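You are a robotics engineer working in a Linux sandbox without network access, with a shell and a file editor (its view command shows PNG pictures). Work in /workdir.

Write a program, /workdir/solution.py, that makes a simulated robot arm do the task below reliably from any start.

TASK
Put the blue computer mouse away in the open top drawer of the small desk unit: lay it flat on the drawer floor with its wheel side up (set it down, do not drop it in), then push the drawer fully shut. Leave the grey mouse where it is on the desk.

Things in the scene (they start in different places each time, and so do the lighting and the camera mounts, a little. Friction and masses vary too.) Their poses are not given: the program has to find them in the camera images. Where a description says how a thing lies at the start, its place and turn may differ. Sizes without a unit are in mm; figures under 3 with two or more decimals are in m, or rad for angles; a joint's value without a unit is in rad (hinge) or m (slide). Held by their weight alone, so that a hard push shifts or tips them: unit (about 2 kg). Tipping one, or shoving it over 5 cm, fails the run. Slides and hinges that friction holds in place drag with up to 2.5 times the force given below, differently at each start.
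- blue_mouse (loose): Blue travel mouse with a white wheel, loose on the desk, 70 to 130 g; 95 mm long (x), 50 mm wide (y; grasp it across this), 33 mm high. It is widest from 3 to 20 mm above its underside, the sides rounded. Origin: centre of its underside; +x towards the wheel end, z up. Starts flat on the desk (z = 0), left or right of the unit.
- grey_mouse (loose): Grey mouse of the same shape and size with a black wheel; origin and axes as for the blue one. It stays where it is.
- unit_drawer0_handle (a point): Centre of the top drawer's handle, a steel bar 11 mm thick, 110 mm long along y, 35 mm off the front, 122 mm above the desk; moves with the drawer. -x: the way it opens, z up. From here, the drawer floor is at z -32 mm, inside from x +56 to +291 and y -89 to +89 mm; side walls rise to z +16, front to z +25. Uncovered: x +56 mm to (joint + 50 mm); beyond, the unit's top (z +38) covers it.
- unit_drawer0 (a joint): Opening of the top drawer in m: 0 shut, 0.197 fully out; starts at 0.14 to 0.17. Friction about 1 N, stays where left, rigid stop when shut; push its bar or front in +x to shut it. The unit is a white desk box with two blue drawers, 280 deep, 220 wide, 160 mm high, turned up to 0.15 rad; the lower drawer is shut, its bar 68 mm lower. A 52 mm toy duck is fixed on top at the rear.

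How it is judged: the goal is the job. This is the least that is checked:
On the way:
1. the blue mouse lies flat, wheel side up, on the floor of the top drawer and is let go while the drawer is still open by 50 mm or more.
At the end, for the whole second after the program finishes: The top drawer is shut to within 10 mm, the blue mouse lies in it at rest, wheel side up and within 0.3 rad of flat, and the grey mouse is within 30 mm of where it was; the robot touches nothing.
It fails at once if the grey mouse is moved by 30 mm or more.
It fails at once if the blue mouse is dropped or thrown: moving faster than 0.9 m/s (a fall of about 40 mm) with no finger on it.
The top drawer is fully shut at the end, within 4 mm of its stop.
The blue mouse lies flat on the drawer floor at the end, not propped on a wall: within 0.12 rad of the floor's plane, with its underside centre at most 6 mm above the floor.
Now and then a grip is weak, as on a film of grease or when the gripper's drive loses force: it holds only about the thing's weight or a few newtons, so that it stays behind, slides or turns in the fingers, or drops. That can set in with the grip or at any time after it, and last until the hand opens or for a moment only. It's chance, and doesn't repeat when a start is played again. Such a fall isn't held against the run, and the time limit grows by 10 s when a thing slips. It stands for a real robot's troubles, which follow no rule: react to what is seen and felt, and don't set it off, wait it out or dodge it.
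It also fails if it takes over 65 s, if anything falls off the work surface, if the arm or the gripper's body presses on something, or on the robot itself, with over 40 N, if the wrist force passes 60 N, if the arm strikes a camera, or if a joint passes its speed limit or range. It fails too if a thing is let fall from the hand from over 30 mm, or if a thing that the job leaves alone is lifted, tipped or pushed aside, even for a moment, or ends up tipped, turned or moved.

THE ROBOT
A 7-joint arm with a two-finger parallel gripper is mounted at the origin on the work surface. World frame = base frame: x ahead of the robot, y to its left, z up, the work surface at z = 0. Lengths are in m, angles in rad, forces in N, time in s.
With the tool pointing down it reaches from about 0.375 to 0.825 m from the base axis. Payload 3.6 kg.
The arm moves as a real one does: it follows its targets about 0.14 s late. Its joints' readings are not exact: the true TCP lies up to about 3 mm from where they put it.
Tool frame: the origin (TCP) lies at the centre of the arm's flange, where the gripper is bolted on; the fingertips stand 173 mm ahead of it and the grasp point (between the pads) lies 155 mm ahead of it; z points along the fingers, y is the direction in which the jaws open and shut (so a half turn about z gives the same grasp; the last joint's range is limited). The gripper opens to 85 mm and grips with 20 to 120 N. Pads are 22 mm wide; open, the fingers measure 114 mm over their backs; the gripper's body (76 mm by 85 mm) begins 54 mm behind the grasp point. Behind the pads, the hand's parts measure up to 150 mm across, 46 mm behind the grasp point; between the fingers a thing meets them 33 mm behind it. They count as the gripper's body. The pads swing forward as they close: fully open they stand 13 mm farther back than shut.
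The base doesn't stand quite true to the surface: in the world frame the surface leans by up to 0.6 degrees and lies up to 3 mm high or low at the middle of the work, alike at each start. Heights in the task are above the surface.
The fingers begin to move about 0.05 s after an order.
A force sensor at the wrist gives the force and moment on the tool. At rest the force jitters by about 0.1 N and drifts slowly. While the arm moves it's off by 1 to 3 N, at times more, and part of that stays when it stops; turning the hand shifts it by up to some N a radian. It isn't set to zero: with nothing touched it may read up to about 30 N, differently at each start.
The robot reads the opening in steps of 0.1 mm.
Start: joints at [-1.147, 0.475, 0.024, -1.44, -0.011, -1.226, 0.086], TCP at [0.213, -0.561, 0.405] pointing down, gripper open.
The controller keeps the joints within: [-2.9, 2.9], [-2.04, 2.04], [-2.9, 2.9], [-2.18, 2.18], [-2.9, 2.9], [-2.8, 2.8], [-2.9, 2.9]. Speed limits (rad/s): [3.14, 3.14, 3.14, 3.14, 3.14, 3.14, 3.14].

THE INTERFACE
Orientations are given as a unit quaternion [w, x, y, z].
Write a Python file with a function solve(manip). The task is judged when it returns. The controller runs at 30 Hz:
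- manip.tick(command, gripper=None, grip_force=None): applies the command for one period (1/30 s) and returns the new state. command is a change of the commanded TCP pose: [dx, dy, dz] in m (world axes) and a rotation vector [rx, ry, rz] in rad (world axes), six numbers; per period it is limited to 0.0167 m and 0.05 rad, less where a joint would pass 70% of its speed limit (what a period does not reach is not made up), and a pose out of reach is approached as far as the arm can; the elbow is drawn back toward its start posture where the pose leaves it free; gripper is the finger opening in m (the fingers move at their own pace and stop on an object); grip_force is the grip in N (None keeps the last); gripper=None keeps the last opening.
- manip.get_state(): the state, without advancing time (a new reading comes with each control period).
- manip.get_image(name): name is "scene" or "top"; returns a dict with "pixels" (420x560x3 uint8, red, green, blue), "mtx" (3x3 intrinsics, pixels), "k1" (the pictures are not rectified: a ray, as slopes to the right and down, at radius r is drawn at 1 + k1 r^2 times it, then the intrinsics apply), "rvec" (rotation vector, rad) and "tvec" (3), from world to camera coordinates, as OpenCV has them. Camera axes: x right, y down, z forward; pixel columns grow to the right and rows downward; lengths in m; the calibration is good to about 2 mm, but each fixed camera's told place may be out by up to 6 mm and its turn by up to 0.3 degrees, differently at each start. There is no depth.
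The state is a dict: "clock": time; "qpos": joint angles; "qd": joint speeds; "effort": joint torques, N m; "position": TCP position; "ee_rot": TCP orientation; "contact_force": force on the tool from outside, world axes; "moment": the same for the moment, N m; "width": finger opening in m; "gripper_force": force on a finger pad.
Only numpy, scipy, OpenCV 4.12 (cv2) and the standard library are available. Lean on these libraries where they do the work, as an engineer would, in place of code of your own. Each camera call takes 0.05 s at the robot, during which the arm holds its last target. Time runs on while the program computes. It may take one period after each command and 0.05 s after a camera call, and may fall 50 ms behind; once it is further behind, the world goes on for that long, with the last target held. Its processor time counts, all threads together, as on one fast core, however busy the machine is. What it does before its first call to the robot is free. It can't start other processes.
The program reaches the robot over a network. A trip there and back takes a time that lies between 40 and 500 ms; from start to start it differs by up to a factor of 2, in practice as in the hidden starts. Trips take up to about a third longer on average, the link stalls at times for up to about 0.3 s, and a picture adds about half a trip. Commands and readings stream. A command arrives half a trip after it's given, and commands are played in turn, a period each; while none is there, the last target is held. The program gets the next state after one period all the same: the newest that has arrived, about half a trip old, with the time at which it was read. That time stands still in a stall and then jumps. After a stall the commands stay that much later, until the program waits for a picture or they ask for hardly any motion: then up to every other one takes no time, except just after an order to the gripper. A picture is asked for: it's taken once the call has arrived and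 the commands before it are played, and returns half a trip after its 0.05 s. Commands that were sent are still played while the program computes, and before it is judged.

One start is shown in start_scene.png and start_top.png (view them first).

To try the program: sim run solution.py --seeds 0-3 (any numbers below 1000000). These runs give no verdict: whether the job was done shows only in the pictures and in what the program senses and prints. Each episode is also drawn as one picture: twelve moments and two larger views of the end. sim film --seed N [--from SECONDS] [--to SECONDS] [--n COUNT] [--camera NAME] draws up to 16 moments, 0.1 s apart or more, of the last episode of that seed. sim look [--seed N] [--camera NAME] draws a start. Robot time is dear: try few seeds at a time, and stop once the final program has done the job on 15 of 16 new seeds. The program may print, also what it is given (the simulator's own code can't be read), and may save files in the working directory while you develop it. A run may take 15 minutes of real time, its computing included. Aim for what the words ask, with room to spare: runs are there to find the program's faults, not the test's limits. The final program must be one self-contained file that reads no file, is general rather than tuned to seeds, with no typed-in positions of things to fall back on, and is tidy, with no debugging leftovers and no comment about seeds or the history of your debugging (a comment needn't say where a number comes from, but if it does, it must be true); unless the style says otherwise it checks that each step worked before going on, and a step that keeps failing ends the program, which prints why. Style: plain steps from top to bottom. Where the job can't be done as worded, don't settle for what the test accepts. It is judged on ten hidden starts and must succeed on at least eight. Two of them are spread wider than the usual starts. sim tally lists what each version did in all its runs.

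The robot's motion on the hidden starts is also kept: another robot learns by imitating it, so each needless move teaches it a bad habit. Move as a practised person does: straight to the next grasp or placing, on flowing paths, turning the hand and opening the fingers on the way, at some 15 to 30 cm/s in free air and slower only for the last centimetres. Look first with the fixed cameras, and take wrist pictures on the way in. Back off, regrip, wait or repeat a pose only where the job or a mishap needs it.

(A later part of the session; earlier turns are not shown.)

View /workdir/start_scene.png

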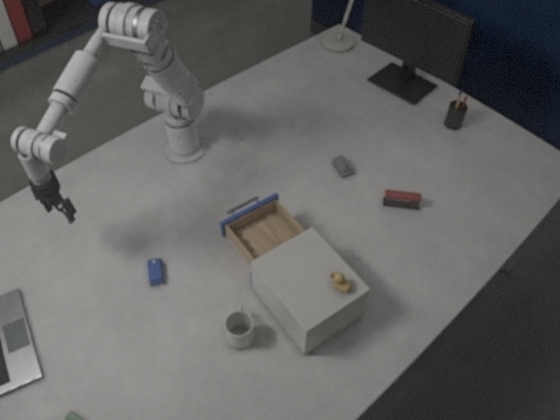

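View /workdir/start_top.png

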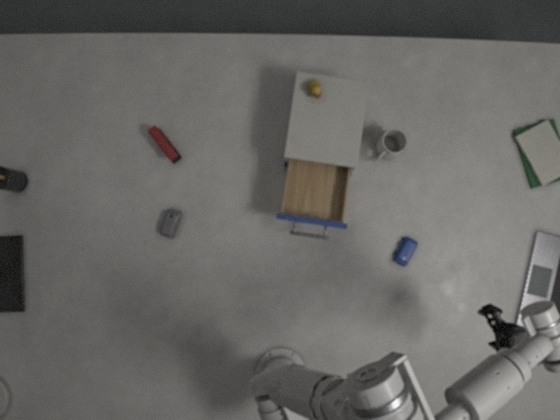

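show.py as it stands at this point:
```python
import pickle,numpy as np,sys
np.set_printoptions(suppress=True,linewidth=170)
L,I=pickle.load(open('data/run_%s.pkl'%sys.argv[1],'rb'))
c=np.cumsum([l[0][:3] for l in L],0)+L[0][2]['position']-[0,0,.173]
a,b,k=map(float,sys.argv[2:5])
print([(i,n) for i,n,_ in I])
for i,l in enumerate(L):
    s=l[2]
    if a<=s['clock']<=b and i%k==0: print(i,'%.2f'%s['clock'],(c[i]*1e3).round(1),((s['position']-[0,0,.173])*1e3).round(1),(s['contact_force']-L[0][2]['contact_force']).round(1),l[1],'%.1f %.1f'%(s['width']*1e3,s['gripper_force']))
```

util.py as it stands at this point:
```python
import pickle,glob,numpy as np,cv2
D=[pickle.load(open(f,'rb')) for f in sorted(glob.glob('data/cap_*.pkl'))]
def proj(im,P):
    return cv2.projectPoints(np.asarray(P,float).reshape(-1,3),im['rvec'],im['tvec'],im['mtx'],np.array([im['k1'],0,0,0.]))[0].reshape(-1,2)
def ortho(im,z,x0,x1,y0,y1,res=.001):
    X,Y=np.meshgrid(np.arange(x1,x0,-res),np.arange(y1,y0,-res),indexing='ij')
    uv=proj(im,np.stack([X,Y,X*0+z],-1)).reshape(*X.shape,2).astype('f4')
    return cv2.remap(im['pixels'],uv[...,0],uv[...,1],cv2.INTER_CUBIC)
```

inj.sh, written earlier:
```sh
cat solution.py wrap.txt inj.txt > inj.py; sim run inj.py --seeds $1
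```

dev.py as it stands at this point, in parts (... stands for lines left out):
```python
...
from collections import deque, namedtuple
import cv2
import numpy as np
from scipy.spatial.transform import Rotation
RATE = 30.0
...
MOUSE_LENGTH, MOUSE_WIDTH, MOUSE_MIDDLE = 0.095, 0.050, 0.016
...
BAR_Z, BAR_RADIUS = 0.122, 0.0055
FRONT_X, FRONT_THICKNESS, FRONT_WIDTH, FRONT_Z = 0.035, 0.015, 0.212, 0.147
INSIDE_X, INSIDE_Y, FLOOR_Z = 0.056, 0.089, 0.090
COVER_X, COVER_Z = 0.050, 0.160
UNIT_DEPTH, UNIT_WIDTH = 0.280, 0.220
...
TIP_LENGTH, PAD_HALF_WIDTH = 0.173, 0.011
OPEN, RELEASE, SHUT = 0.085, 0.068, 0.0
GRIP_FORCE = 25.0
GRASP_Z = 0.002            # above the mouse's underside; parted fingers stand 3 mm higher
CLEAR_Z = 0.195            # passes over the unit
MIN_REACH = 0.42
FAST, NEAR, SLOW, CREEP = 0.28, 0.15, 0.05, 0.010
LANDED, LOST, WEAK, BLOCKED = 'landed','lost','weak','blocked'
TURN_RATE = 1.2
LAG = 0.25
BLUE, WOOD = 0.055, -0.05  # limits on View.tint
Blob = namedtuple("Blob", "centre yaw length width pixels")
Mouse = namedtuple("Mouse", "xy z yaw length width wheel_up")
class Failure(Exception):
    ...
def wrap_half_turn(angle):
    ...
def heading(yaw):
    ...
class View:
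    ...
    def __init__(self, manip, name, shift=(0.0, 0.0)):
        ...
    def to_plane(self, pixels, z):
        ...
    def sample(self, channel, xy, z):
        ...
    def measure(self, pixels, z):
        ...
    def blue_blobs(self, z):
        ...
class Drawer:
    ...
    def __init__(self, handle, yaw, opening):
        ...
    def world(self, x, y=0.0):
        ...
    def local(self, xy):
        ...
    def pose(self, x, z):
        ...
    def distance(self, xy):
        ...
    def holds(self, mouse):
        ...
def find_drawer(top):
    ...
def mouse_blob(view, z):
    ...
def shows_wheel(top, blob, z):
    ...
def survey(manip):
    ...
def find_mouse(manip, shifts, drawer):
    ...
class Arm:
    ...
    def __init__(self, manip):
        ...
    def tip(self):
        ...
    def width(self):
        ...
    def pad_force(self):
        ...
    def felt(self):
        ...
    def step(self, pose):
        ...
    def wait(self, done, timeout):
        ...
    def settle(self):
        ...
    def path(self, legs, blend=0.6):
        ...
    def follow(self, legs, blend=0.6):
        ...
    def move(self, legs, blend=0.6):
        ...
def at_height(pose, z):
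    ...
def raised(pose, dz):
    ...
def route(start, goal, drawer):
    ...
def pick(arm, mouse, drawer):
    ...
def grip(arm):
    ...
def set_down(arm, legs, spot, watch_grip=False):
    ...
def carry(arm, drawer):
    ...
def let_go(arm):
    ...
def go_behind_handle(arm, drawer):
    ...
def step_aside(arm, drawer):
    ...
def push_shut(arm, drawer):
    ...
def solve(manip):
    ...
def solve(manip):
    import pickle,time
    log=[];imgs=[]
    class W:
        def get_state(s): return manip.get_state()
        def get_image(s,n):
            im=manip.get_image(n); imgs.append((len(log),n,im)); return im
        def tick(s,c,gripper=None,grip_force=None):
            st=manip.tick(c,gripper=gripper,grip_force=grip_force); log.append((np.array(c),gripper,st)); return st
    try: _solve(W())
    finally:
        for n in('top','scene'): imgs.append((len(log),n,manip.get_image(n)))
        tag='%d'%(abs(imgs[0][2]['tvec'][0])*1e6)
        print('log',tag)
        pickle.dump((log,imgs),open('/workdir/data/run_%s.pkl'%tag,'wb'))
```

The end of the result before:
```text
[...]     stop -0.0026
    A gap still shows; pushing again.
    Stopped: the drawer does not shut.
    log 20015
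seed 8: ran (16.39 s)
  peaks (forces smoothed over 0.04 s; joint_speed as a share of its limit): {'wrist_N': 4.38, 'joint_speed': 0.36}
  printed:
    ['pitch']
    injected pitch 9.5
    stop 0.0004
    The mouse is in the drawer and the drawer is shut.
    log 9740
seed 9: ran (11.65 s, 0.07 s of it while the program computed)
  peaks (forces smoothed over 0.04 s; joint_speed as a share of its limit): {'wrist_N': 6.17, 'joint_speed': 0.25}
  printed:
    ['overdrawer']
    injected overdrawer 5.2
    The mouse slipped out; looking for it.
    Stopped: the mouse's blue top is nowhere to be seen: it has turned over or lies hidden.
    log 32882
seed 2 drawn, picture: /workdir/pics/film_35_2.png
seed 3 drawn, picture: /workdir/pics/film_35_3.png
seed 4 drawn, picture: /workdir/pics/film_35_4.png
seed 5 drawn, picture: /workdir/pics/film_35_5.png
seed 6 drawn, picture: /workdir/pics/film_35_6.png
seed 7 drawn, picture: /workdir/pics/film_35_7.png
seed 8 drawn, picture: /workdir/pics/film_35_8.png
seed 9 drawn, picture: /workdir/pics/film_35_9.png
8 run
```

```bash
cd /workdir; sed -i "s/        for n in('top','scene'): imgs.append((len(log),n,manip.get_image(n)))/        try:\n            for n in('top','scene'): imgs.append((len(log),n,manip.get_image(n)))\n        except BaseException: pass/" wrap.txt; sh inj.sh 6; python3 show.py 1177 3 7 2; python3 show.py 3006 3 12 3;  python3 show.py 20015 5 18 4 
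```

```bash
cd /workdir; python3 -c "
from util import *
T=[]
for t,ks in (('25186',[-3]),('32882',[-3]),('20015',[2,3,4]),('22080',[2]),('25230',[2]),('9740',[2]),('3006',[-3,-2])):
  L,I=pickle.load(open('data/run_%s.pkl'%t,'rb')); print(t,[(i,n) for i,n,_ in I])
  for k in ks: T.append(cv2.resize(I[k][2]['pixels'][90:290,150:410],None,fx=2,fy=2,interpolation=cv2.INTER_CUBIC))
T+=[T[0]*0]*2
cv2.imwrite('z.png',cv2.convertScaleAbs(np.vstack([np.hstack(T[i:i+4]) for i in (0,4,8)])[:,:,::-1],alpha=1.4))
"
```

View /workdir/z.png

```text
seed 6: ran (15.46 s)
  peaks (forces smoothed over 0.04 s; joint_speed as a share of its limit): {'wrist_N': 16.42, 'joint_speed': 0.23}
  printed:
    ['late']
    injected late 8.2
    stop 0.0037
    The mouse is in the drawer and the drawer is shut.
    log 1177
seed 6 drawn, picture: /workdir/pics/film_36_6.png
1 run
[(0, 'top'), (0, 'scene'), (299, 'top'), (390, 'top'), (390, 'top'), (390, 'scene')]
82 3.02 [ 438.5 -347.5    2. ] [ 438.2 -347.7    2.6] [-0.7  0.8  0.1] 0.04 85.0 0.0
84 3.10 [ 438.5 -347.5    2. ] [ 437.6 -348.     2.2] [-0.5  1.   0. ] 0.04 76.1 0.0
86 3.17 [ 438.5 -347.5    2. ] [ 437.1 -348.1    1.9] [-0.6  0.7  0.2] 0.04 67.0 0.0
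88 3.23 [ 438.5 -347.5    2. ] [ 436.7 -348.2    1.7] [-0.5  0.7  0.2] 0.04 57.4 0.0
90 3.30 [ 438.5 -347.5    2. ] [ 436.9 -348.     1.9] [-1.2  0.7  0.9] 0.04 49.5 27.2
92 3.36 [ 438.5 -347.5    2.2] [ 437.6 -347.7    1.9] [-0.5  0.4  0.2] 0.04 49.5 27.2
94 3.43 [ 438.5 -347.5    3.2] [ 438.  -347.2    1.9] [-0.8  0.3  0.7] 0.04 49.5 27.3
96 3.50 [ 438.5 -347.5    6.4] [ 438.3 -346.9    1.9] [-0.7  0.4  0.3] 0.04 49.5 27.3
98 3.56 [ 438.5 -347.5   12.9] [ 438.6 -346.8    1.9] [-0.7  0.3 -0.5] 0.04 49.5 27.2
100 3.63 [ 438.5 -347.5   23.2] [ 438.9 -346.6    1.9] [-0.7  0.4 -0.5] 0.04 49.5 27.2
102 3.70 [ 438.6 -347.5   37.2] [ 439.1 -346.6    2. ] [-0.7  0.8 -1. ] 0.04 49.5 27.2
104 3.73 [ 438.7 -347.2   53.6] [ 439.2 -346.6    2.2] [-0.5  0.6 -0.7] 0.04 49.5 27.2
106 3.83 [ 439.1 -345.9   70.9] [ 439.2 -346.6    2.8] [-0.7  0.4 -1.7] 0.04 49.5 27.2
108 3.89 [ 440.4 -342.5   86.9] [ 438.9 -346.4    6.5] [-0.6  1.2 -2. ] 0.04 49.5 27.2
110 3.96 [ 442.8 -336.1  100.8] [ 438.9 -346.5   14.7] [ 0.1  0.9 -2.2] 0.04 49.5 27.2
112 4.03 [ 446.4 -326.3  112.1] [ 439.1 -346.7   26.5] [-0.8  0.2 -1.5] 0.04 49.7 5.0
114 4.09 [ 451.2 -313.4  121. ] [ 439.3 -346.7   41. ] [-0.9 -0.3 -1.8] 0.04 49.7 5.0
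116 4.17 [ 456.7 -298.3  128.4] [ 439.9 -345.9   59.1] [-0.8  0.9 -1.3] 0.04 49.7 5.0
118 4.23 [ 462.7 -282.1  134.9] [ 440.8 -343.8   75.3] [-0.6  0.5 -0.4] 0.04 49.7 5.0
120 4.29 [ 468.8 -265.6  141.2] [ 442.  -340.2   88.4] [-0.9  0.5  0.3] 0.04 49.7 5.0
122 4.36 [ 474.9 -249.2  147.4] [ 444.5 -333.1  101.4] [-0.8  1.   0.3] 0.04 49.7 5.0
124 4.43 [ 481.  -232.7  153.7] [ 449.1 -320.9  113.4] [-1.2  1.2 -0.4] 0.04 49.7 5.0
126 4.49 [ 487.1 -216.2  160. ] [ 454.2 -309.1  121.9] [-1.2  0.1 -0.8] 0.04 49.7 5.0
128 4.57 [ 493.2 -199.7  166.3] [ 461.6 -292.5  131.1] [-0.8 -0.1  0. ] 0.04 49.7 5.0
130 4.63 [ 499.3 -183.2  172.5] [ 467.9 -276.5  137.9] [-1.6  0.4 -0.1] 0.04 49.7 5.0
132 4.70 [ 505.4 -166.7  178.6] [ 474.  -260.1  144.4] [-1.6  0.4  0.4] 0.04 49.7 5.0
134 4.77 [ 511.5 -150.   184.3] [ 480.  -243.5  150.7] [-0.6 -0.4 -0.3] 0.04 49.7 5.0
136 4.83 [ 517.7 -133.3  189.1] [ 486.  -226.8  156.8] [-0.2  0.5 -0.7] 0.04 49.7 5.0
138 4.90 [ 524.  -116.3  193. ] [ 491.3 -209.9  162.3] [-0.8  1.4 -1.6] 0.04 49.7 5.0
140 4.96 [530.3 -99.1 195.8] [ 495.8 -194.9  167.1] [-1.2  0.9 -1. ] 0.04 49.7 5.0
142 5.03 [536.7 -81.8 197.9] [ 501.7 -178.   173.1] [-1.3  1.5 -0.2] 0.04 49.7 5.0
144 5.10 [543.1 -64.4 199.4] [ 508.7 -159.   179.7] [-0.4 -0.7 -1.2] 0.04 49.7 5.0
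146 5.16 [549.6 -46.9 200.7] [ 514.2 -144.1  184.3] [-1.   0.6 -0.8] 0.04 49.7 5.0
148 5.22 [556.  -29.5 202. ] [ 520.4 -127.   188.8] [-2.9 -0.  -1.2] 0.04 49.7 5.0
150 5.30 [562.5 -12.  203.3] [ 527.5 -107.5  192.8] [-1.4  0.7 -1.8] 0.04 49.7 5.0
152 5.37 [568.9   5.5 204.6] [533.5 -90.2 196.2] [-0.8 -0.1 -1.8] 0.04 49.7 5.0
154 5.43 [575.3  22.7 205.8] [539.6 -72.8 199.7] [-1.1  0.2 -0.8] 0.04 49.7 5.0
156 5.50 [581.3  39.  206.3] [545.8 -55.2 202. ] [-1.2  0.1  0.5] 0.04 49.7 5.0
158 5.56 [586.6  53.2 205.5] [551.4 -39.7 203.4] [-1.8 -0.8  0.6] 0.04 49.7 5.0
160 5.62 [590.7  64.2 202.7] [557.7 -21.9 204.8] [-2.2  0.2  0.2] 0.04 49.7 5.0
162 5.69 [593.4  71.7 197.6] [564.   -4.1 206.2] [-3.4  1.   0.5] 0.04 49.7 5.0
164 5.77 [594.9  75.8 190.3] [571.1  15.9 207.6] [-3.8  0.1  0.7] 0.04 49.7 5.0
166 5.83 [595.6  77.5 181.4] [577.1  33.  208.3] [-3.   0.3 -0.8] 0.04 49.7 5.0
168 5.90 [595.7  77.9 171.6] [582.6  48.1 208.1] [-2.3  0.9 -0.5] 0.04 49.7 5.0
170 5.97 [595.7  77.9 161.6] [587.6  60.7 206.1] [ 0.4  2.  -0.3] 0.04 49.7 5.0
172 6.03 [595.7  77.9 151.6] [590.9  69.5 201.7] [-2.7  0.8 -0.2] 0.04 49.7 5.0
174 6.09 [595.7  77.9 141.8] [593.1  74.8 196. ] [-3.5 -0.5  0.8] 0.04 49.7 5.0
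176 6.16 [595.7  77.9 132.3] [595.7  78.6 189.1] [-2.8  0.7 -0.2] 0.04 49.7 5.0
178 6.22 [595.7  77.9 126.2] [597.   79.4 180.4] [-3.   0.1  0.4] 0.04 49.7 5.0
180 6.30 [595.7  77.9 123. ] [597.2  79.1 169. ] [-2.8 -0.1 -0.7] 0.04 49.7 5.0
182 6.37 [595.7  77.9 120. ] [597.3  78.9 159. ] [-2.9 -0.1 -0.7] 0.04 49.7 5.0
184 6.42 [595.7  77.9 117.1] [597.4  78.8 150.4] [-2.5  1.  -0.6] 0.04 49.7 5.0
186 6.49 [595.7  77.9 114.5] [597.4  78.7 140.7] [-2.8  0.6 -1.2] 0.04 49.7 5.0
188 6.56 [595.7  77.9 112.1] [597.2  78.5 132.7] [-3.1 -0.5 -1.5] 0.04 49.7 5.0
190 6.63 [595.7  77.9 110. ] [597.1  78.4 126.8] [-2.9 -0.8 -1.5] 0.04 49.7 5.0
192 6.69 [595.7  77.9 108.1] [597.   78.4 123.4] [-2.6 -0.2 -0.9] 0.04 49.7 5.0
194 6.76 [595.7  77.9 106.3] [596.8  78.5 120.1] [-2.5  0.  -1.3] 0.04 49.7 5.0
196 6.83 [595.7  77.9 104.7] [596.7  78.5 117.2] [-2.4 -0.1 -0.5] 0.04 49.7 5.0
198 6.89 [595.7  77.9 103.2] [596.6  78.5 114.5] [-2.7 -0.5 -0.7] 0.04 49.7 5.0
200 6.96 [595.7  77.9 101.9] [596.6  78.5 112.1] [-2.6  0.  -0.2] 0.04 49.7 5.0
[(0, 'top'), (0, 'scene'), (255, 'top'), (492, 'top'), (577, 'top'), (577, 'top'), (577, 'scene')]
81 3.09 [ 498.6 -280.2    2. ] [ 499.9 -278.7    4.6] [-0.3  1.5 -0.4] 0.04 85.0 0.0
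84 3.20 [ 498.6 -280.2    2. ] [ 498.6 -279.3    2.6] [-0.7  1.1  0.1] 0.04 79.4 0.0
87 3.29 [ 498.6 -280.2    2. ] [ 497.5 -279.6    1.8] [-0.4  1.2 -0.3] 0.04 67.0 0.0
90 3.40 [ 498.6 -280.2    2. ] [ 497.8 -280.5    1.9] [-0.8  0.2  1. ] 0.04 51.2 0.4
93 3.50 [ 498.6 -280.2    2.2] [ 498.2 -280.8    2.2] [-0.3  1.   2.7] 0.04 49.3 28.9
96 3.59 [ 498.6 -280.2    4.5] [ 498.3 -280.8    2.2] [-0.3  0.8  1.3] 0.04 49.3 28.8
99 3.68 [ 498.6 -280.2   12.9] [ 498.3 -280.8    2.2] [-0.7  0.9 -1.2] 0.04 49.3 28.5
102 3.79 [ 498.6 -280.2   17.5] [ 498.3 -280.5    3.2] [-0.5  1.3 -2. ] 0.04 49.7 5.0
105 3.89 [ 498.6 -280.2   17.5] [ 498.2 -280.2    9.6] [-0.7  1.7 -0.6] 0.04 49.7 5.0
108 4.00 [ 498.6 -280.2   17.4] [ 499.2 -279.9   14.8] [-0.1  1.7 -0.9] 0.04 49.7 5.0
111 4.09 [ 498.6 -280.2   17.1] [ 499.2 -279.6   16.1] [-0.2  1.1 -1.1] 0.04 49.7 5.0
114 4.20 [ 498.6 -280.2   16.7] [ 499.2 -279.5   16.7] [-0.7  1.2 -1.2] 0.04 49.7 5.0
117 4.29 [ 498.6 -280.2   16. ] [ 499.3 -279.5   17.1] [-0.3  1.4 -1.4] 0.04 49.7 5.0
120 4.39 [ 498.6 -280.2   15.1] [ 499.3 -279.5   17.5] [-0.5  1.2 -1.1] 0.04 49.7 5.0
123 4.50 [ 498.6 -280.2   14. ] [ 499.2 -279.5   17.9] [-0.5  1.8 -0.9] 0.04 49.7 5.0
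126 4.59 [ 498.6 -280.2   12.7] [ 499.3 -279.6   17.7] [-0.4  1.4 -0.9] 0.04 49.7 5.0
129 4.69 [ 498.6 -280.2   11.3] [ 499.3 -279.6   16. ] [-0.3  1.2 -0.7] 0.04 49.7 5.0
132 4.80 [ 498.6 -280.2    9.8] [ 499.3 -279.6   13.9] [-0.3  1.5 -1.3] 0.04 49.7 5.0
135 4.90 [ 498.6 -280.2    8.4] [ 499.3 -279.6   12. ] [-0.6  1.3 -1.4] 0.04 49.7 5.0
138 5.00 [ 498.6 -280.2    7. ] [ 499.3 -279.6   10.2] [-0.7  1.4 -1.8] 0.04 49.7 5.0
141 5.10 [ 498.6 -280.2    5.9] [ 499.3 -279.6    8.6] [-0.2  1.1 -1.6] 0.04 49.7 5.0
144 5.19 [ 498.6 -280.2    3.9] [ 499.3 -279.6    7.4] [-0.3  1.3 -1.5] 0.04 49.7 5.0
147 5.28 [ 498.6 -280.2    2.8] [ 499.3 -279.6    6. ] [-0.7  1.2 -0.9] 0.04 49.7 5.0
150 5.40 [ 498.6 -280.2    1.9] [ 499.3 -279.6    4.1] [-0.9  1.6 -1.2] 0.04 49.7 5.0
153 5.49 [ 498.6 -280.2    1.1] [ 499.3 -279.6    3.1] [-0.7  1.6 -1.2] 0.04 49.7 5.0
156 5.60 [ 498.6 -280.2    0.3] [ 499.3 -279.6    2.2] [-0.8  1.9  0.2] 0.04 49.7 5.0
159 5.69 [ 498.6 -280.2    1.2] [ 499.4 -279.5    2.2] [-3.1  3.2 10.5] 0.068 49.3 29.8
162 5.80 [ 498.6 -280.2    1.2] [ 499.6 -279.5    2. ] [-0.3  1.1 -0. ] 0.068 50.8 0.0
165 5.90 [ 498.6 -280.2    1.2] [ 499.6 -279.3    1.4] [-0.8  1.4  0.1] 0.068 64.8 0.0
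168 6.00 [ 498.6 -280.2    1.8] [ 499.5 -279.4    1.3] [-0.6  1.4 -0. ] 0.068 68.0 0.0
171 6.10 [ 498.6 -280.2    2. ] [ 499.5 -279.5    1.5] [-0.7  1.5  0. ] 0.04 68.0 0.0
174 6.20 [ 498.6 -280.2    2. ] [ 499.5 -279.6    1.8] [-0.3  1.5 -0.1] 0.04 66.6 0.0
177 6.30 [ 498.6 -280.2    2. ] [ 499.4 -279.6    2. ] [-0.3  1.2 -0.2] 0.04 52.5 0.0
180 6.39 [ 498.6 -280.2    2.2] [ 499.9 -279.7    2.4] [-0.4  1.2 -0.6] 0.04 49.4 27.9
183 6.50 [ 498.6 -280.2    4.5] [ 499.8 -279.7    2.3] [-0.4  1.1  0.8] 0.04 49.3 25.0
186 6.60 [ 498.6 -280.2   12.9] [ 499.4 -279.5    2.4] [-0.9  0.9 -0.5] 0.04 49.3 25.0
189 6.70 [ 498.6 -280.2   29.8] [ 499.  -279.4    3.4] [-0.   1.4 -1.8] 0.04 49.3 25.0
192 6.80 [ 498.6 -280.    53.7] [ 498.5 -279.8   12.1] [ 0.6  2.  -1.3] 0.04 49.3 25.0
195 6.90 [ 499.3 -277.9   80.3] [ 498.8 -279.9   29.9] [-0.8  1.1 -0.2] 0.04 50.5 0.0
198 7.00 [ 499.3 -277.9   80. ] [ 499.2 -279.6   53.2] [ 0.4  1.  -0.3] 0.04 49.1 0.0
201 7.09 [ 499.3 -277.9   79.7] [ 500.1 -278.3   71.4] [-0.4  1.2  1.6] 0.085 40.1 0.0
204 7.19 [ 499.3 -277.9   80.9] [ 500.9 -275.8   77.2] [-0.4  1.4  0.4] 0.085 44.7 0.0
207 7.29 [ 499.3 -277.9   86.8] [ 501.7 -273.8   78.4] [-0.3  2.1  0. ] 0.085 59.3 0.0
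210 7.39 [ 499.3 -277.9  100.8] [ 500.8 -275.2   80.6] [-1.   1.5 -0.7] 0.085 73.4 0.0
213 7.50 [ 499.3 -278.   122.8] [ 499.9 -276.9   88.2] [-0.3  1.3 -1. ] 0.085 84.8 0.0
216 7.60 [ 498.4 -278.5  148.7] [ 499.1 -278.6  102.9] [-0.2  1.  -0.2] 0.085 85.0 0.0
219 7.69 [ 494.  -281.2  171.4] [ 498.5 -279.5  122.3] [-0.8  1.2 -0.9] 0.085 85.0 0.0
222 7.79 [ 482.9 -287.9  186.5] [ 498.2 -279.2  146.7] [-1.1  1.7  0.1] 0.085 85.0 0.0
225 7.90 [ 464.8 -298.8  193.3] [ 495.3 -278.9  170.2] [-0.2  2.6  0.6] 0.085 85.0 0.0
228 7.98 [ 442.2 -312.5  194.9] [ 485.9 -284.9  183.1] [-0.8  2.3  0.4] 0.085 85.0 0.0
231 8.10 [ 418.4 -327.   195. ] [ 466.8 -298.7  194. ] [0.8 1.3 2.2] 0.085 85.0 0.0
234 8.20 [ 394.4 -341.5  195. ] [ 444.5 -312.2  196.6] [-0.3  1.   0.6] 0.085 85.0 0.0
237 8.30 [ 370.5 -356.   195. ] [ 420.9 -326.6  197.2] [-0.8  2.   0.1] 0.085 85.0 0.0
240 8.40 [ 347.4 -370.1  195. ] [ 397.  -341.3  197.4] [ 0.2  1.5 -0.2] 0.085 85.0 0.0
243 8.50 [ 327.9 -381.9  195. ] [ 373.2 -355.8  197.4] [-0.2  0.3 -0.5] 0.085 85.0 0.0
246 8.60 [ 315.  -389.7  195. ] [ 349.9 -370.1  197.5] [ 0.2  1.2 -1.1] 0.085 85.0 0.0
249 8.70 [ 309.1 -393.3  195. ] [ 327.7 -383.9  197.5] [-0.9 -0.1 -0.6] 0.085 85.0 0.0
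252 8.80 [ 307.7 -394.1  195. ] [ 314.2 -391.5  197.6] [-1.1  0.6  0.5] 0.085 85.0 0.0
255 9.39 [ 307.7 -394.1  195. ] [ 308.2 -393.7  195.3] [-0.3  1.3 -0. ] 0.085 85.0 0.0
258 9.48 [ 308.7 -393.5  194.7] [ 308.1 -393.7  195.2] [-0.8  1.4 -0.1] 0.085 85.0 0.0
261 9.59 [ 313.6 -390.5  193.1] [ 308.1 -393.7  195.2] [-0.7  1.2 -0.1] 0.085 85.0 0.0
264 9.62 [ 325.1 -383.5  189.3] [ 308.2 -393.6  195.2] [-0.9  1.1 -0.2] 0.085 85.0 0.0
267 9.78 [ 343.2 -372.4  183.3] [ 313.5 -389.8  194.6] [-0.9  0.9 -0.3] 0.085 85.0 0.0
270 9.89 [ 365.1 -358.9  176.1] [ 319.  -386.5  193.5] [-0.7  1.2 -0.2] 0.085 85.0 0.0
273 9.98 [ 388.1 -344.8  168.5] [ 327.9 -381.4  189.6] [-2.4  0.5  0.7] 0.085 85.0 0.0
276 10.08 [ 411.1 -330.7  160.9] [ 347.6 -369.1  182.9] [-1.5  0.3  0.5] 0.085 85.0 0.0
279 10.19 [ 434.1 -316.6  153.3] [ 371.4 -352.7  173.8] [-1.4  0.5 -0.4] 0.085 85.0 0.0
282 10.28 [ 456.6 -302.8  145.4] [ 391.9 -339.9  166.8] [-0.4  0.8 -0.1] 0.085 85.0 0.0
285 10.38 [ 476.3 -290.7  134.9] [ 414.7 -325.9  159.3] [-1.2  1.7  0.3] 0.085 85.0 0.0
288 10.49 [ 490.  -282.3  119.1] [ 439.4 -310.7  151. ] [-1.   1.3 -0. ] 0.085 85.0 0.0
291 10.59 [ 496.8 -278.1   97.3] [ 461.3 -296.9  142.2] [-0.6  1.3  0.1] 0.085 85.0 0.0
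294 10.69 [ 498.7 -277.    72.8] [ 480.8 -283.7  129.9] [1.4 4.2 0.5] 0.085 85.0 0.0
297 10.78 [ 498.8 -276.9   50. ] [ 491.  -277.9  115.8] [-0.   2.  -0.1] 0.085 85.0 0.0
300 10.88 [ 498.8 -276.9   31.3] [ 499.7 -274.3   93.8] [-0.5  0.6  1. ] 0.085 85.0 0.0
303 10.99 [ 498.8 -276.9   17.2] [ 502.2 -272.6   68.4] [ 0.1  1.3 -0.3] 0.085 85.0 0.0
306 11.08 [ 498.8 -276.9    8. ] [ 502.9 -271.9   48.7] [-0.8  1.2  0.2] 0.085 85.0 0.0
309 11.19 [ 498.8 -276.9    3.4] [ 502.9 -271.8   29.7] [-0.9  1.1  0.3] 0.085 85.0 0.0
312 11.28 [ 498.8 -276.9    2.1] [ 502.5 -272.2   17.7] [-1.3  1.9 -0. ] 0.085 85.0 0.0
315 11.38 [ 498.8 -276.9    2. ] [ 501.7 -273.1    9. ] [-0.7  0.6 -0.8] 0.085 85.0 0.0
318 11.49 [ 498.8 -276.9    2. ] [ 501.  -274.1    4.4] [-0.8  1.2 -0.6] 0.04 85.0 0.0
321 11.59 [ 498.8 -276.9    2. ] [ 500.5 -274.9    3. ] [-0.4  1.5 -0.2] 0.04 84.5 0.0
324 11.69 [ 498.8 -276.9    2. ] [ 500.  -275.6    2.6] [-0.6  1.1 -0.1] 0.04 71.7 0.0
327 11.79 [ 498.8 -276.9    2. ] [ 499.7 -275.9    2.4] [-0.4  1.4  0.2] 0.04 57.4 0.0
330 11.88 [ 498.8 -276.9    2. ] [ 499.8 -276.3    2.5] [ 0.3  2.  14.6] 0.04 49.3 30.4
333 11.97 [ 498.8 -276.9    3.2] [ 499.7 -276.3    2.5] [0.1 1.5 7.2] 0.04 49.3 29.4
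[(0, 'top'), (0, 'scene'), (290, 'top'), (404, 'top'), (456, 'top'), (456, 'top'), (456, 'scene')]
144 5.04 [ 500.6 -176.5  155.5] [ 478.1 -217.7   85. ] [-3.3 -0.6 -1.1] 0.04 49.4 26.9
148 5.18 [ 514.  -152.8  178.3] [ 485.2 -205.6  118.8] [-2.2 -2.5 -1.1] 0.04 49.4 26.9
152 5.32 [ 528.6 -127.1  192.4] [ 496.4 -186.5  146.9] [-3.9 -1.8 -1.2] 0.04 49.4 26.9
156 5.45 [544.2 -99.5 198.1] [ 510.9 -161.2  170.5] [-2.2  0.3 -0.5] 0.04 49.4 26.9
160 5.58 [560.2 -71.1 200.5] [ 524.6 -136.2  186.3] [-2.3  0.4 -2.5] 0.04 49.4 26.9
164 5.72 [576.2 -42.8 202.7] [ 540.3 -107.4  197.8] [-2.8 -0.7 -1.9] 0.04 49.4 26.9
168 5.84 [592.3 -14.4 204.9] [555.1 -81.1 201.3] [-3.5 -0.8  0.2] 0.04 49.4 26.9
172 5.97 [608.1  13.6 206.7] [571.1 -52.8 203.7] [-3.  -0.4 -1. ] 0.04 49.4 26.9
176 6.12 [621.1  36.7 204.8] [588.3 -22.7 206.1] [-1.9 -0.6 -1.7] 0.04 49.4 26.9
180 6.25 [628.2  49.2 194.6] [604.3   5.6 208. ] [-2.3  2.1 -0.1] 0.04 49.4 26.9
184 6.38 [630.   52.3 177.1] [618.2  31.7 206.7] [-1.   1.4 -0.7] 0.04 49.4 26.9
188 6.51 [630.   52.4 157.2] [625.8  46.1 199.2] [-1.9  1.4 -0.7] 0.04 49.4 26.9
192 6.65 [630.   52.4 137.5] [631.   52.5 184.6] [0.3 1.3 0.8] 0.04 49.4 26.9
196 6.78 [630.   52.4 120.4] [631.4  52.8 164.1] [-1.4  0.1 -1.1] 0.04 49.4 26.9
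200 6.92 [630.   52.4 108.3] [631.6  52.7 144.8] [-0.2  0.3  4.4] 0.04 49.4 27.4
204 7.05 [630.   52.4 100.8] [631.3  53.2 126.7] [-1.1  0.5  4.4] 0.04 49.4 27.7
208 7.18 [630.   52.4  96. ] [630.8  52.8 112.5] [0.  0.4 3.9] 0.04 49.4 28.1
212 7.31 [630.   52.4  93.5] [631.1  52.7 103.9] [0.6 0.8 3.8] 0.04 49.4 28.4
216 7.45 [630.   52.4  92.2] [631.   52.8  97.7] [ 2.1  0.3 -0.9] 0.04 49.4 27.9
220 7.58 [630.   52.4  91.2] [630.9  52.9  94.5] [0.2 0.6 3.4] 0.04 49.4 28.5
224 7.72 [630.   52.4  90.1] [630.6  53.1  92.4] [-0.2  0.9  0.3] 0.04 49.4 28.0
228 7.84 [630.   52.4  89. ] [630.7  53.1  92. ] [-0.9  0.8  4.7] 0.04 49.4 28.5
232 7.98 [630.   52.4  91. ] [630.7  53.2  91.8] [-0.7  0.7  9.7] 0.068 49.4 29.1
236 8.11 [630.   52.4  91. ] [630.6  53.3  91.6] [-2.4  0.6 13.4] 0.068 49.4 29.5
240 8.24 [630.   52.4  91. ] [630.6  53.8  90.4] [-1.6  0.4  0.2] 0.068 63.7 0.0
244 8.38 [630.   52.4  94.9] [630.7  54.   90.2] [-1.5  0.6 -0.7] 0.068 68.0 0.0
248 8.52 [630.   52.4 113.6] [630.8  53.5  90.2] [-1.2  0.5  0.2] 0.068 68.0 0.0
252 8.65 [629.2  52.5 146.2] [630.   53.1  91. ] [-0.7  1.1 -0.8] 0.068 68.0 0.0
256 8.78 [619.4  53.3 173. ] [628.8  52.8 104.7] [-1.5  0.1 -0.3] 0.0 68.0 0.0
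260 8.92 [592.7  55.5 181.8] [629.3  52.9 135.8] [-0.7  0.  -0.2] 0.0 66.6 0.0
264 9.04 [556.5  58.6 180.6] [622.9  52.4 162.7] [-1.3  0.9  1.1] 0.0 48.7 0.0
268 9.18 [519.4  61.7 178.4] [600.8  49.7 178.9] [ 0.3 -0.2 -0.2] 0.0 27.3 0.0
272 9.31 [485.9  64.5 172.6] [569.8  53.8 180.9] [-0.9  0.7 -0.6] 0.0 8.5 0.0
276 9.44 [466.9  66.1 153.5] [533.3  58.5 179.5] [-1.8 -0.1 -0.3] 0.0 0.0 0.0
280 9.58 [462.7  66.4 126. ] [496.4  64.7 174.6] [-1.6  3.   0.2] 0.0 0.0 0.0
284 9.72 [462.6  66.4 110.6] [474.3  66.1 158.7] [-1.6  0.8 -0.1] 0.0 0.0 0.0
288 9.84 [462.6  66.4 108. ] [466.   66.6 137.6] [-1.6  1.2 -0.2] 0.0 0.0 0.0
292 10.22 [463.1  66.4 108. ] [463.6  66.8 109.7] [-1.8  1.1 -0.5] 0.0 0.0 0.0
296 10.35 [468.5  65.9 108. ] [463.6  66.9 108.8] [-1.6  1.1 -0.3] 0.0 0.0 0.0
300 10.49 [483.   64.7 108. ] [466.4  67.1 107.3] [-1.9  0.9 -0.1] 0.0 0.0 0.0
304 10.62 [502.5  63.1 108. ] [478.3  65.8 107.8] [-2.3  0.5  0.9] 0.0 0.0 0.0
308 10.76 [522.4  61.4 108. ] [495.3  64.5 107.6] [-4.   0.3  1. ] 0.0 0.0 1.0
312 10.89 [542.3  59.8 108. ] [514.8  62.9 107.5] [-4.1  1.1  0.6] 0.0 0.0 1.0
316 11.02 [562.3  58.1 108. ] [533.4  61.3 107.3] [-2.7  1.6  0. ] 0.0 0.0 1.0
320 11.16 [582.2  56.4 108. ] [554.6  59.5 107.2] [-3.7  0.7 -0.7] 0.0 0.0 1.0
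324 11.29 [602.   54.8 108. ] [574.5  57.8 107.1] [-4.1  0.1 -0.6] 0.0 0.0 1.0
328 11.37 [619.1  53.3 108. ] [585.7  56.9 107. ] [-3.8  1.2 -1.4] 0.0 0.0 1.0
332 11.37 [628.8  52.5 108. ] [585.7  56.9 107. ] [-3.8  1.2 -1.4] 0.0 0.0 1.0
336 11.69 [632.6  52.2 108. ] [610.7  53.1 107.2] [-4.9  0.8 -1.1] 0.0 0.0 1.6
340 11.82 [635.2  52.  108. ] [616.6  55.4 107.3] [-5.   1.  -3.5] 0.0 0.0 1.6
344 11.93 [637.9  51.8 108. ] [625.2  54.8 107.7] [-2.7  0.8 -2. ] 0.0 0.0 1.2
348 12.09 [640.5  51.5 108. ] [632.1  53.3 107.8] [-4.3  1.1 -2.1] 0.0 0.0 1.5
352 12.22 [643.2  51.3 108. ] [635.2  52.8 107.9] [-4.2  1.1 -2.8] 0.0 0.0 1.5
356 12.36 [645.8  51.1 108. ] [638.   52.5 108. ] [-4.3  0.8 -3. ] 0.0 0.0 1.5
360 12.48 [648.5  50.9 108. ] [640.5  52.2 108.1] [-4.8  1.1 -3. ] 0.0 0.0 1.5
364 12.62 [651.1  50.6 108. ] [643.4  52.  108.1] [-4.3  1.8 -2.8] 0.0 0.0 1.5
368 12.76 [653.1  50.5 108. ] [646.1  51.8 108.1] [-4.4  1.3 -2.8] 0.0 0.0 1.5
372 12.88 [653.9  50.4 108. ] [648.6  51.6 108.1] [-4.7  1.3 -2.6] 0.0 0.0 1.5
376 13.03 [653.9  50.4 108. ] [651.4  51.3 108.2] [-4.4  1.2 -2.6] 0.0 0.0 1.5
380 13.15 [650.3  50.7 108. ] [653.3  51.1 108.2] [-4.4  1.2 -2.8] 0.0 0.0 1.5
384 13.28 [634.   52.1 108. ] [654.3  51.  108.1] [-4.1  1.  -2.8] 0.0 0.0 1.5
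388 13.43 [614.4  53.7 108. ] [654.6  51.  108.1] [-4.5  1.1 -2.7] 0.0 0.0 1.5
392 13.56 [602.6  54.7 108. ] [653.4  50.9 107.3] [-1.2  0.4 -0.5] 0.0 0.0 0.0
396 13.69 [601.5  54.8 108. ] [639.9  48.6 106.7] [-1.2  0.2 -0.4] 0.0 0.0 0.0
400 13.82 [601.5  54.8 108. ] [621.7  48.7 107.2] [-1.6  0.7 -0.1] 0.0 0.0 0.0
404 14.32 [601.5  54.8 108. ] [602.5  55.6 108. ] [-1.8  0.7  0. ] 0.0 0.0 0.0
408 14.45 [603.6  54.6 108. ] [602.4  55.6 108.1] [-1.4  0.7 -0.4] 0.0 0.0 0.0
412 14.59 [613.5  53.8 108. ] [602.5  55.6 108.2] [-1.9  0.8 -0.7] 0.0 0.0 0.0
416 14.72 [631.3  52.3 108. ] [609.7  55.2 110.3] [-2.1  0.8  0.3] 0.0 0.0 0.0
420 14.85 [648.4  50.9 108. ] [623.9  54.2 109.9] [-0.9  1.   0.3] 0.0 0.0 0.0
424 14.99 [658.   50.1 108. ] [642.1  52.4 109.6] [-2.3  0.5  0.4] 0.0 0.0 0.0
428 15.12 [661.8  49.7 108. ] [653.7  50.9 109.4] [-1.3  1.9  0.5] 0.0 0.0 0.0
432 15.22 [664.4  49.5 108. ] [658.3  50.5 109.2] [-3.7  0.9  2.8] 0.0 0.0 1.6
436 15.39 [660.2  49.9 108. ] [663.2  50.8 108.8] [-4.9  0.9  4.1] 0.0 0.0 1.9
440 15.53 [650.2  50.7 108. ] [663.8  50.6 108.4] [-3.4  0.9  1.6] 0.0 0.0 0.9
444 15.66 [630.8  52.3 108. ] [659.7  50.  105.5] [-1.5  0.4 -0.2] 0.0 0.0 0.0
448 15.79 [614.5  53.7 108. ] [645.6  47.6 106.1] [ 0.1  0.3 -0.1] 0.0 0.0 0.0
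452 15.93 [610.9  54.  108. ] [627.5  48.3 106.7] [-2.1  1.  -0.5] 0.0 0.0 0.0
```

```text
25186 [(0, 'top'), (0, 'scene'), (383, 'top'), (383, 'top'), (383, 'scene')]
32882 [(0, 'top'), (0, 'scene'), (190, 'top'), (238, 'top'), (277, 'top'), (277, 'top'), (277, 'scene')]
20015 [(0, 'top'), (0, 'scene'), (290, 'top'), (404, 'top'), (456, 'top'), (456, 'top'), (456, 'scene')]
22080 [(0, 'top'), (0, 'scene'), (340, 'top'), (425, 'top'), (425, 'top'), (425, 'scene')]
25230 [(0, 'top'), (0, 'scene'), (339, 'top'), (435, 'top'), (435, 'top'), (435, 'scene')]
9740 [(0, 'top'), (0, 'scene'), (339, 'top'), (419, 'top'), (419, 'top'), (419, 'scene')]
3006 [(0, 'top'), (0, 'scene'), (255, 'top'), (492, 'top'), (577, 'top'), (577, 'top'), (577, 'scene')]
```

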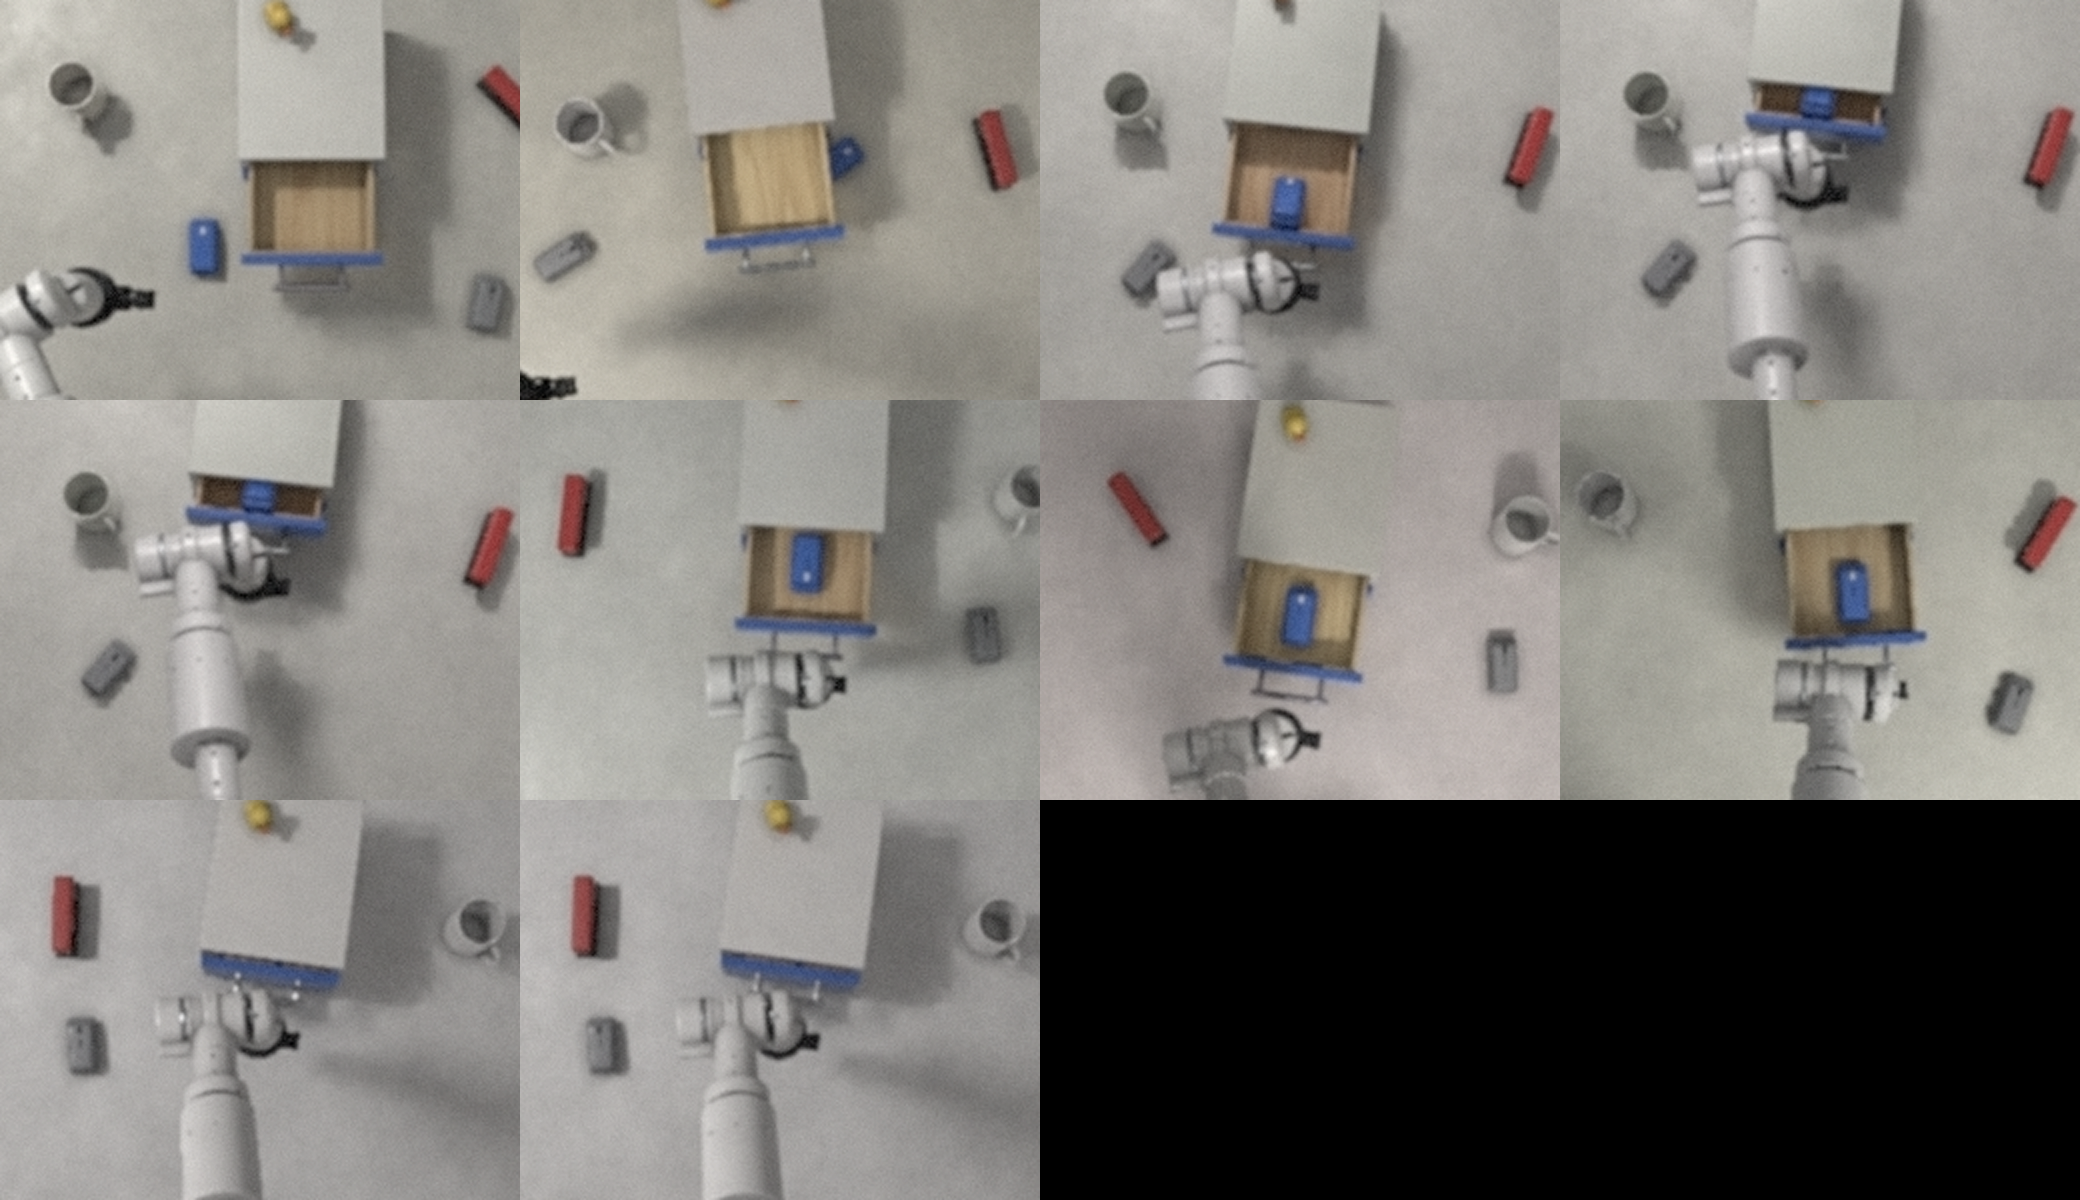

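View /workdir/pics/film_35_6.png

```bash
cd /workdir; python3 -c "
import pickle,glob,numpy as np
for f in glob.glob('data/run_*'):
    L,I=pickle.load(open(f,'rb'))
    p=np.array([l[2]['position'] for l in L]);F=np.array([l[2]['contact_force'] for l in L]);g=np.array([l[1] for l in L]);w=np.array([l[2]['width'] for l in L])
    felt=np.array([F[i,2]-np.median(F[max(0,i-19):i+1,2]) for i in range(len(F))])
    z=p[:,2]-.173; vz=np.gradient(z)
    m=(g<.05)&(w>.045)&(w<.051)&(z>.1)&(vz<-.0005)
    e=(g>.08)&(vz<-.0005)
    print(f,felt[m].max().round(1) if m.any() else None,felt[e].max().round(1))
"
```

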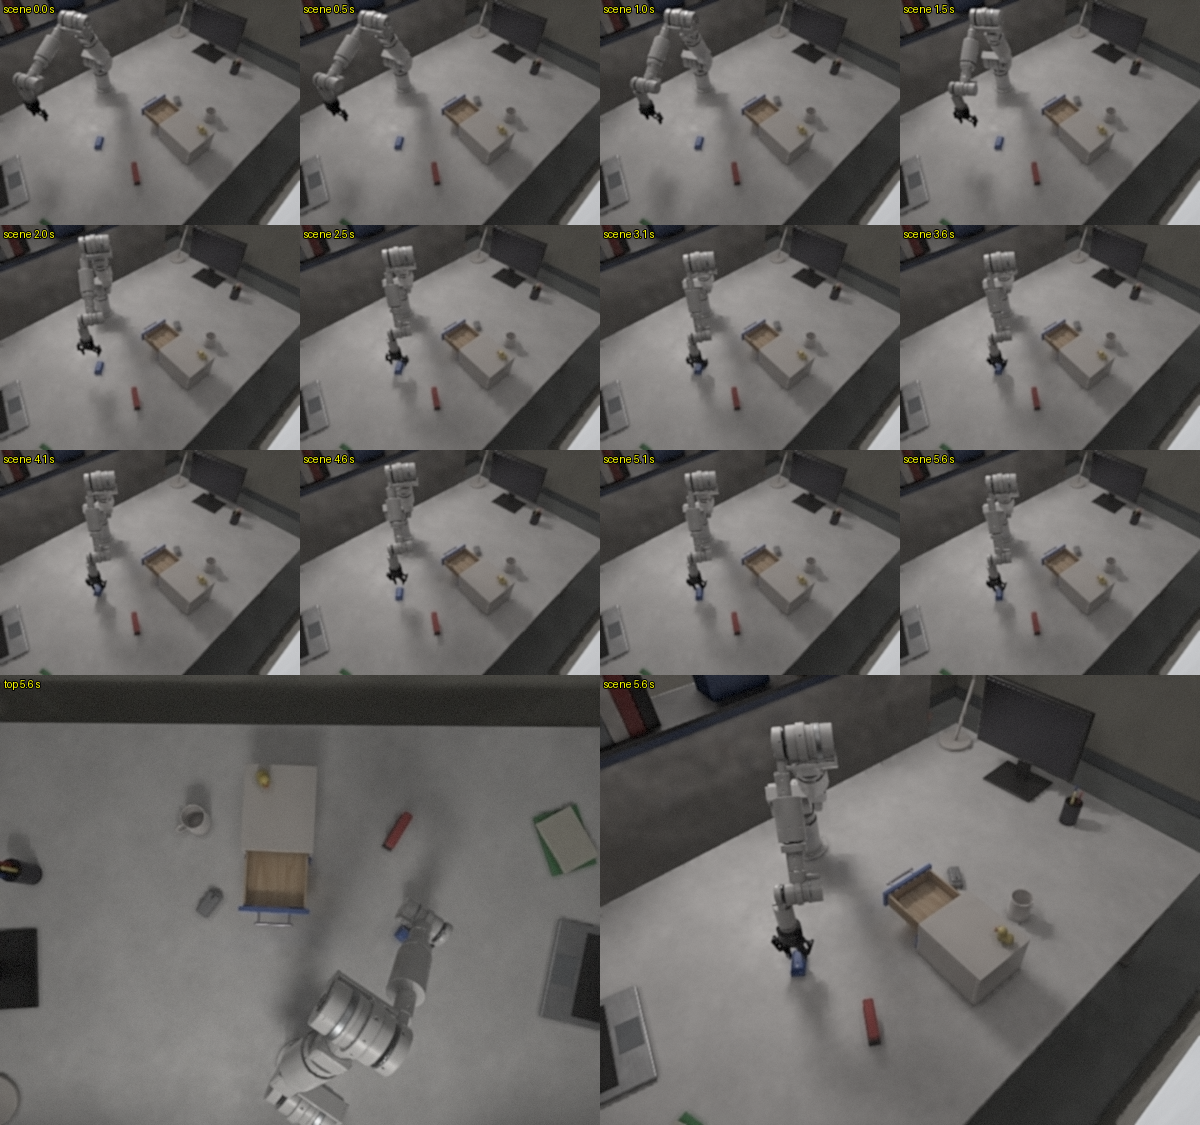

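```text
data/run_20015.pkl 6.4 2.4
data/run_1177.pkl 0.8 1.8
data/run_25186.pkl None 1.6
data/run_37113.pkl 1.5 2.3
data/run_15078.pkl 1.2 1.4
data/run_32882.pkl None 1.6
data/run_22080.pkl 5.4 1.4
data/run_25230.pkl 19.5 1.8
data/run_3006.pkl 1.4 2.2
data/run_9740.pkl 0.9 1.2
```

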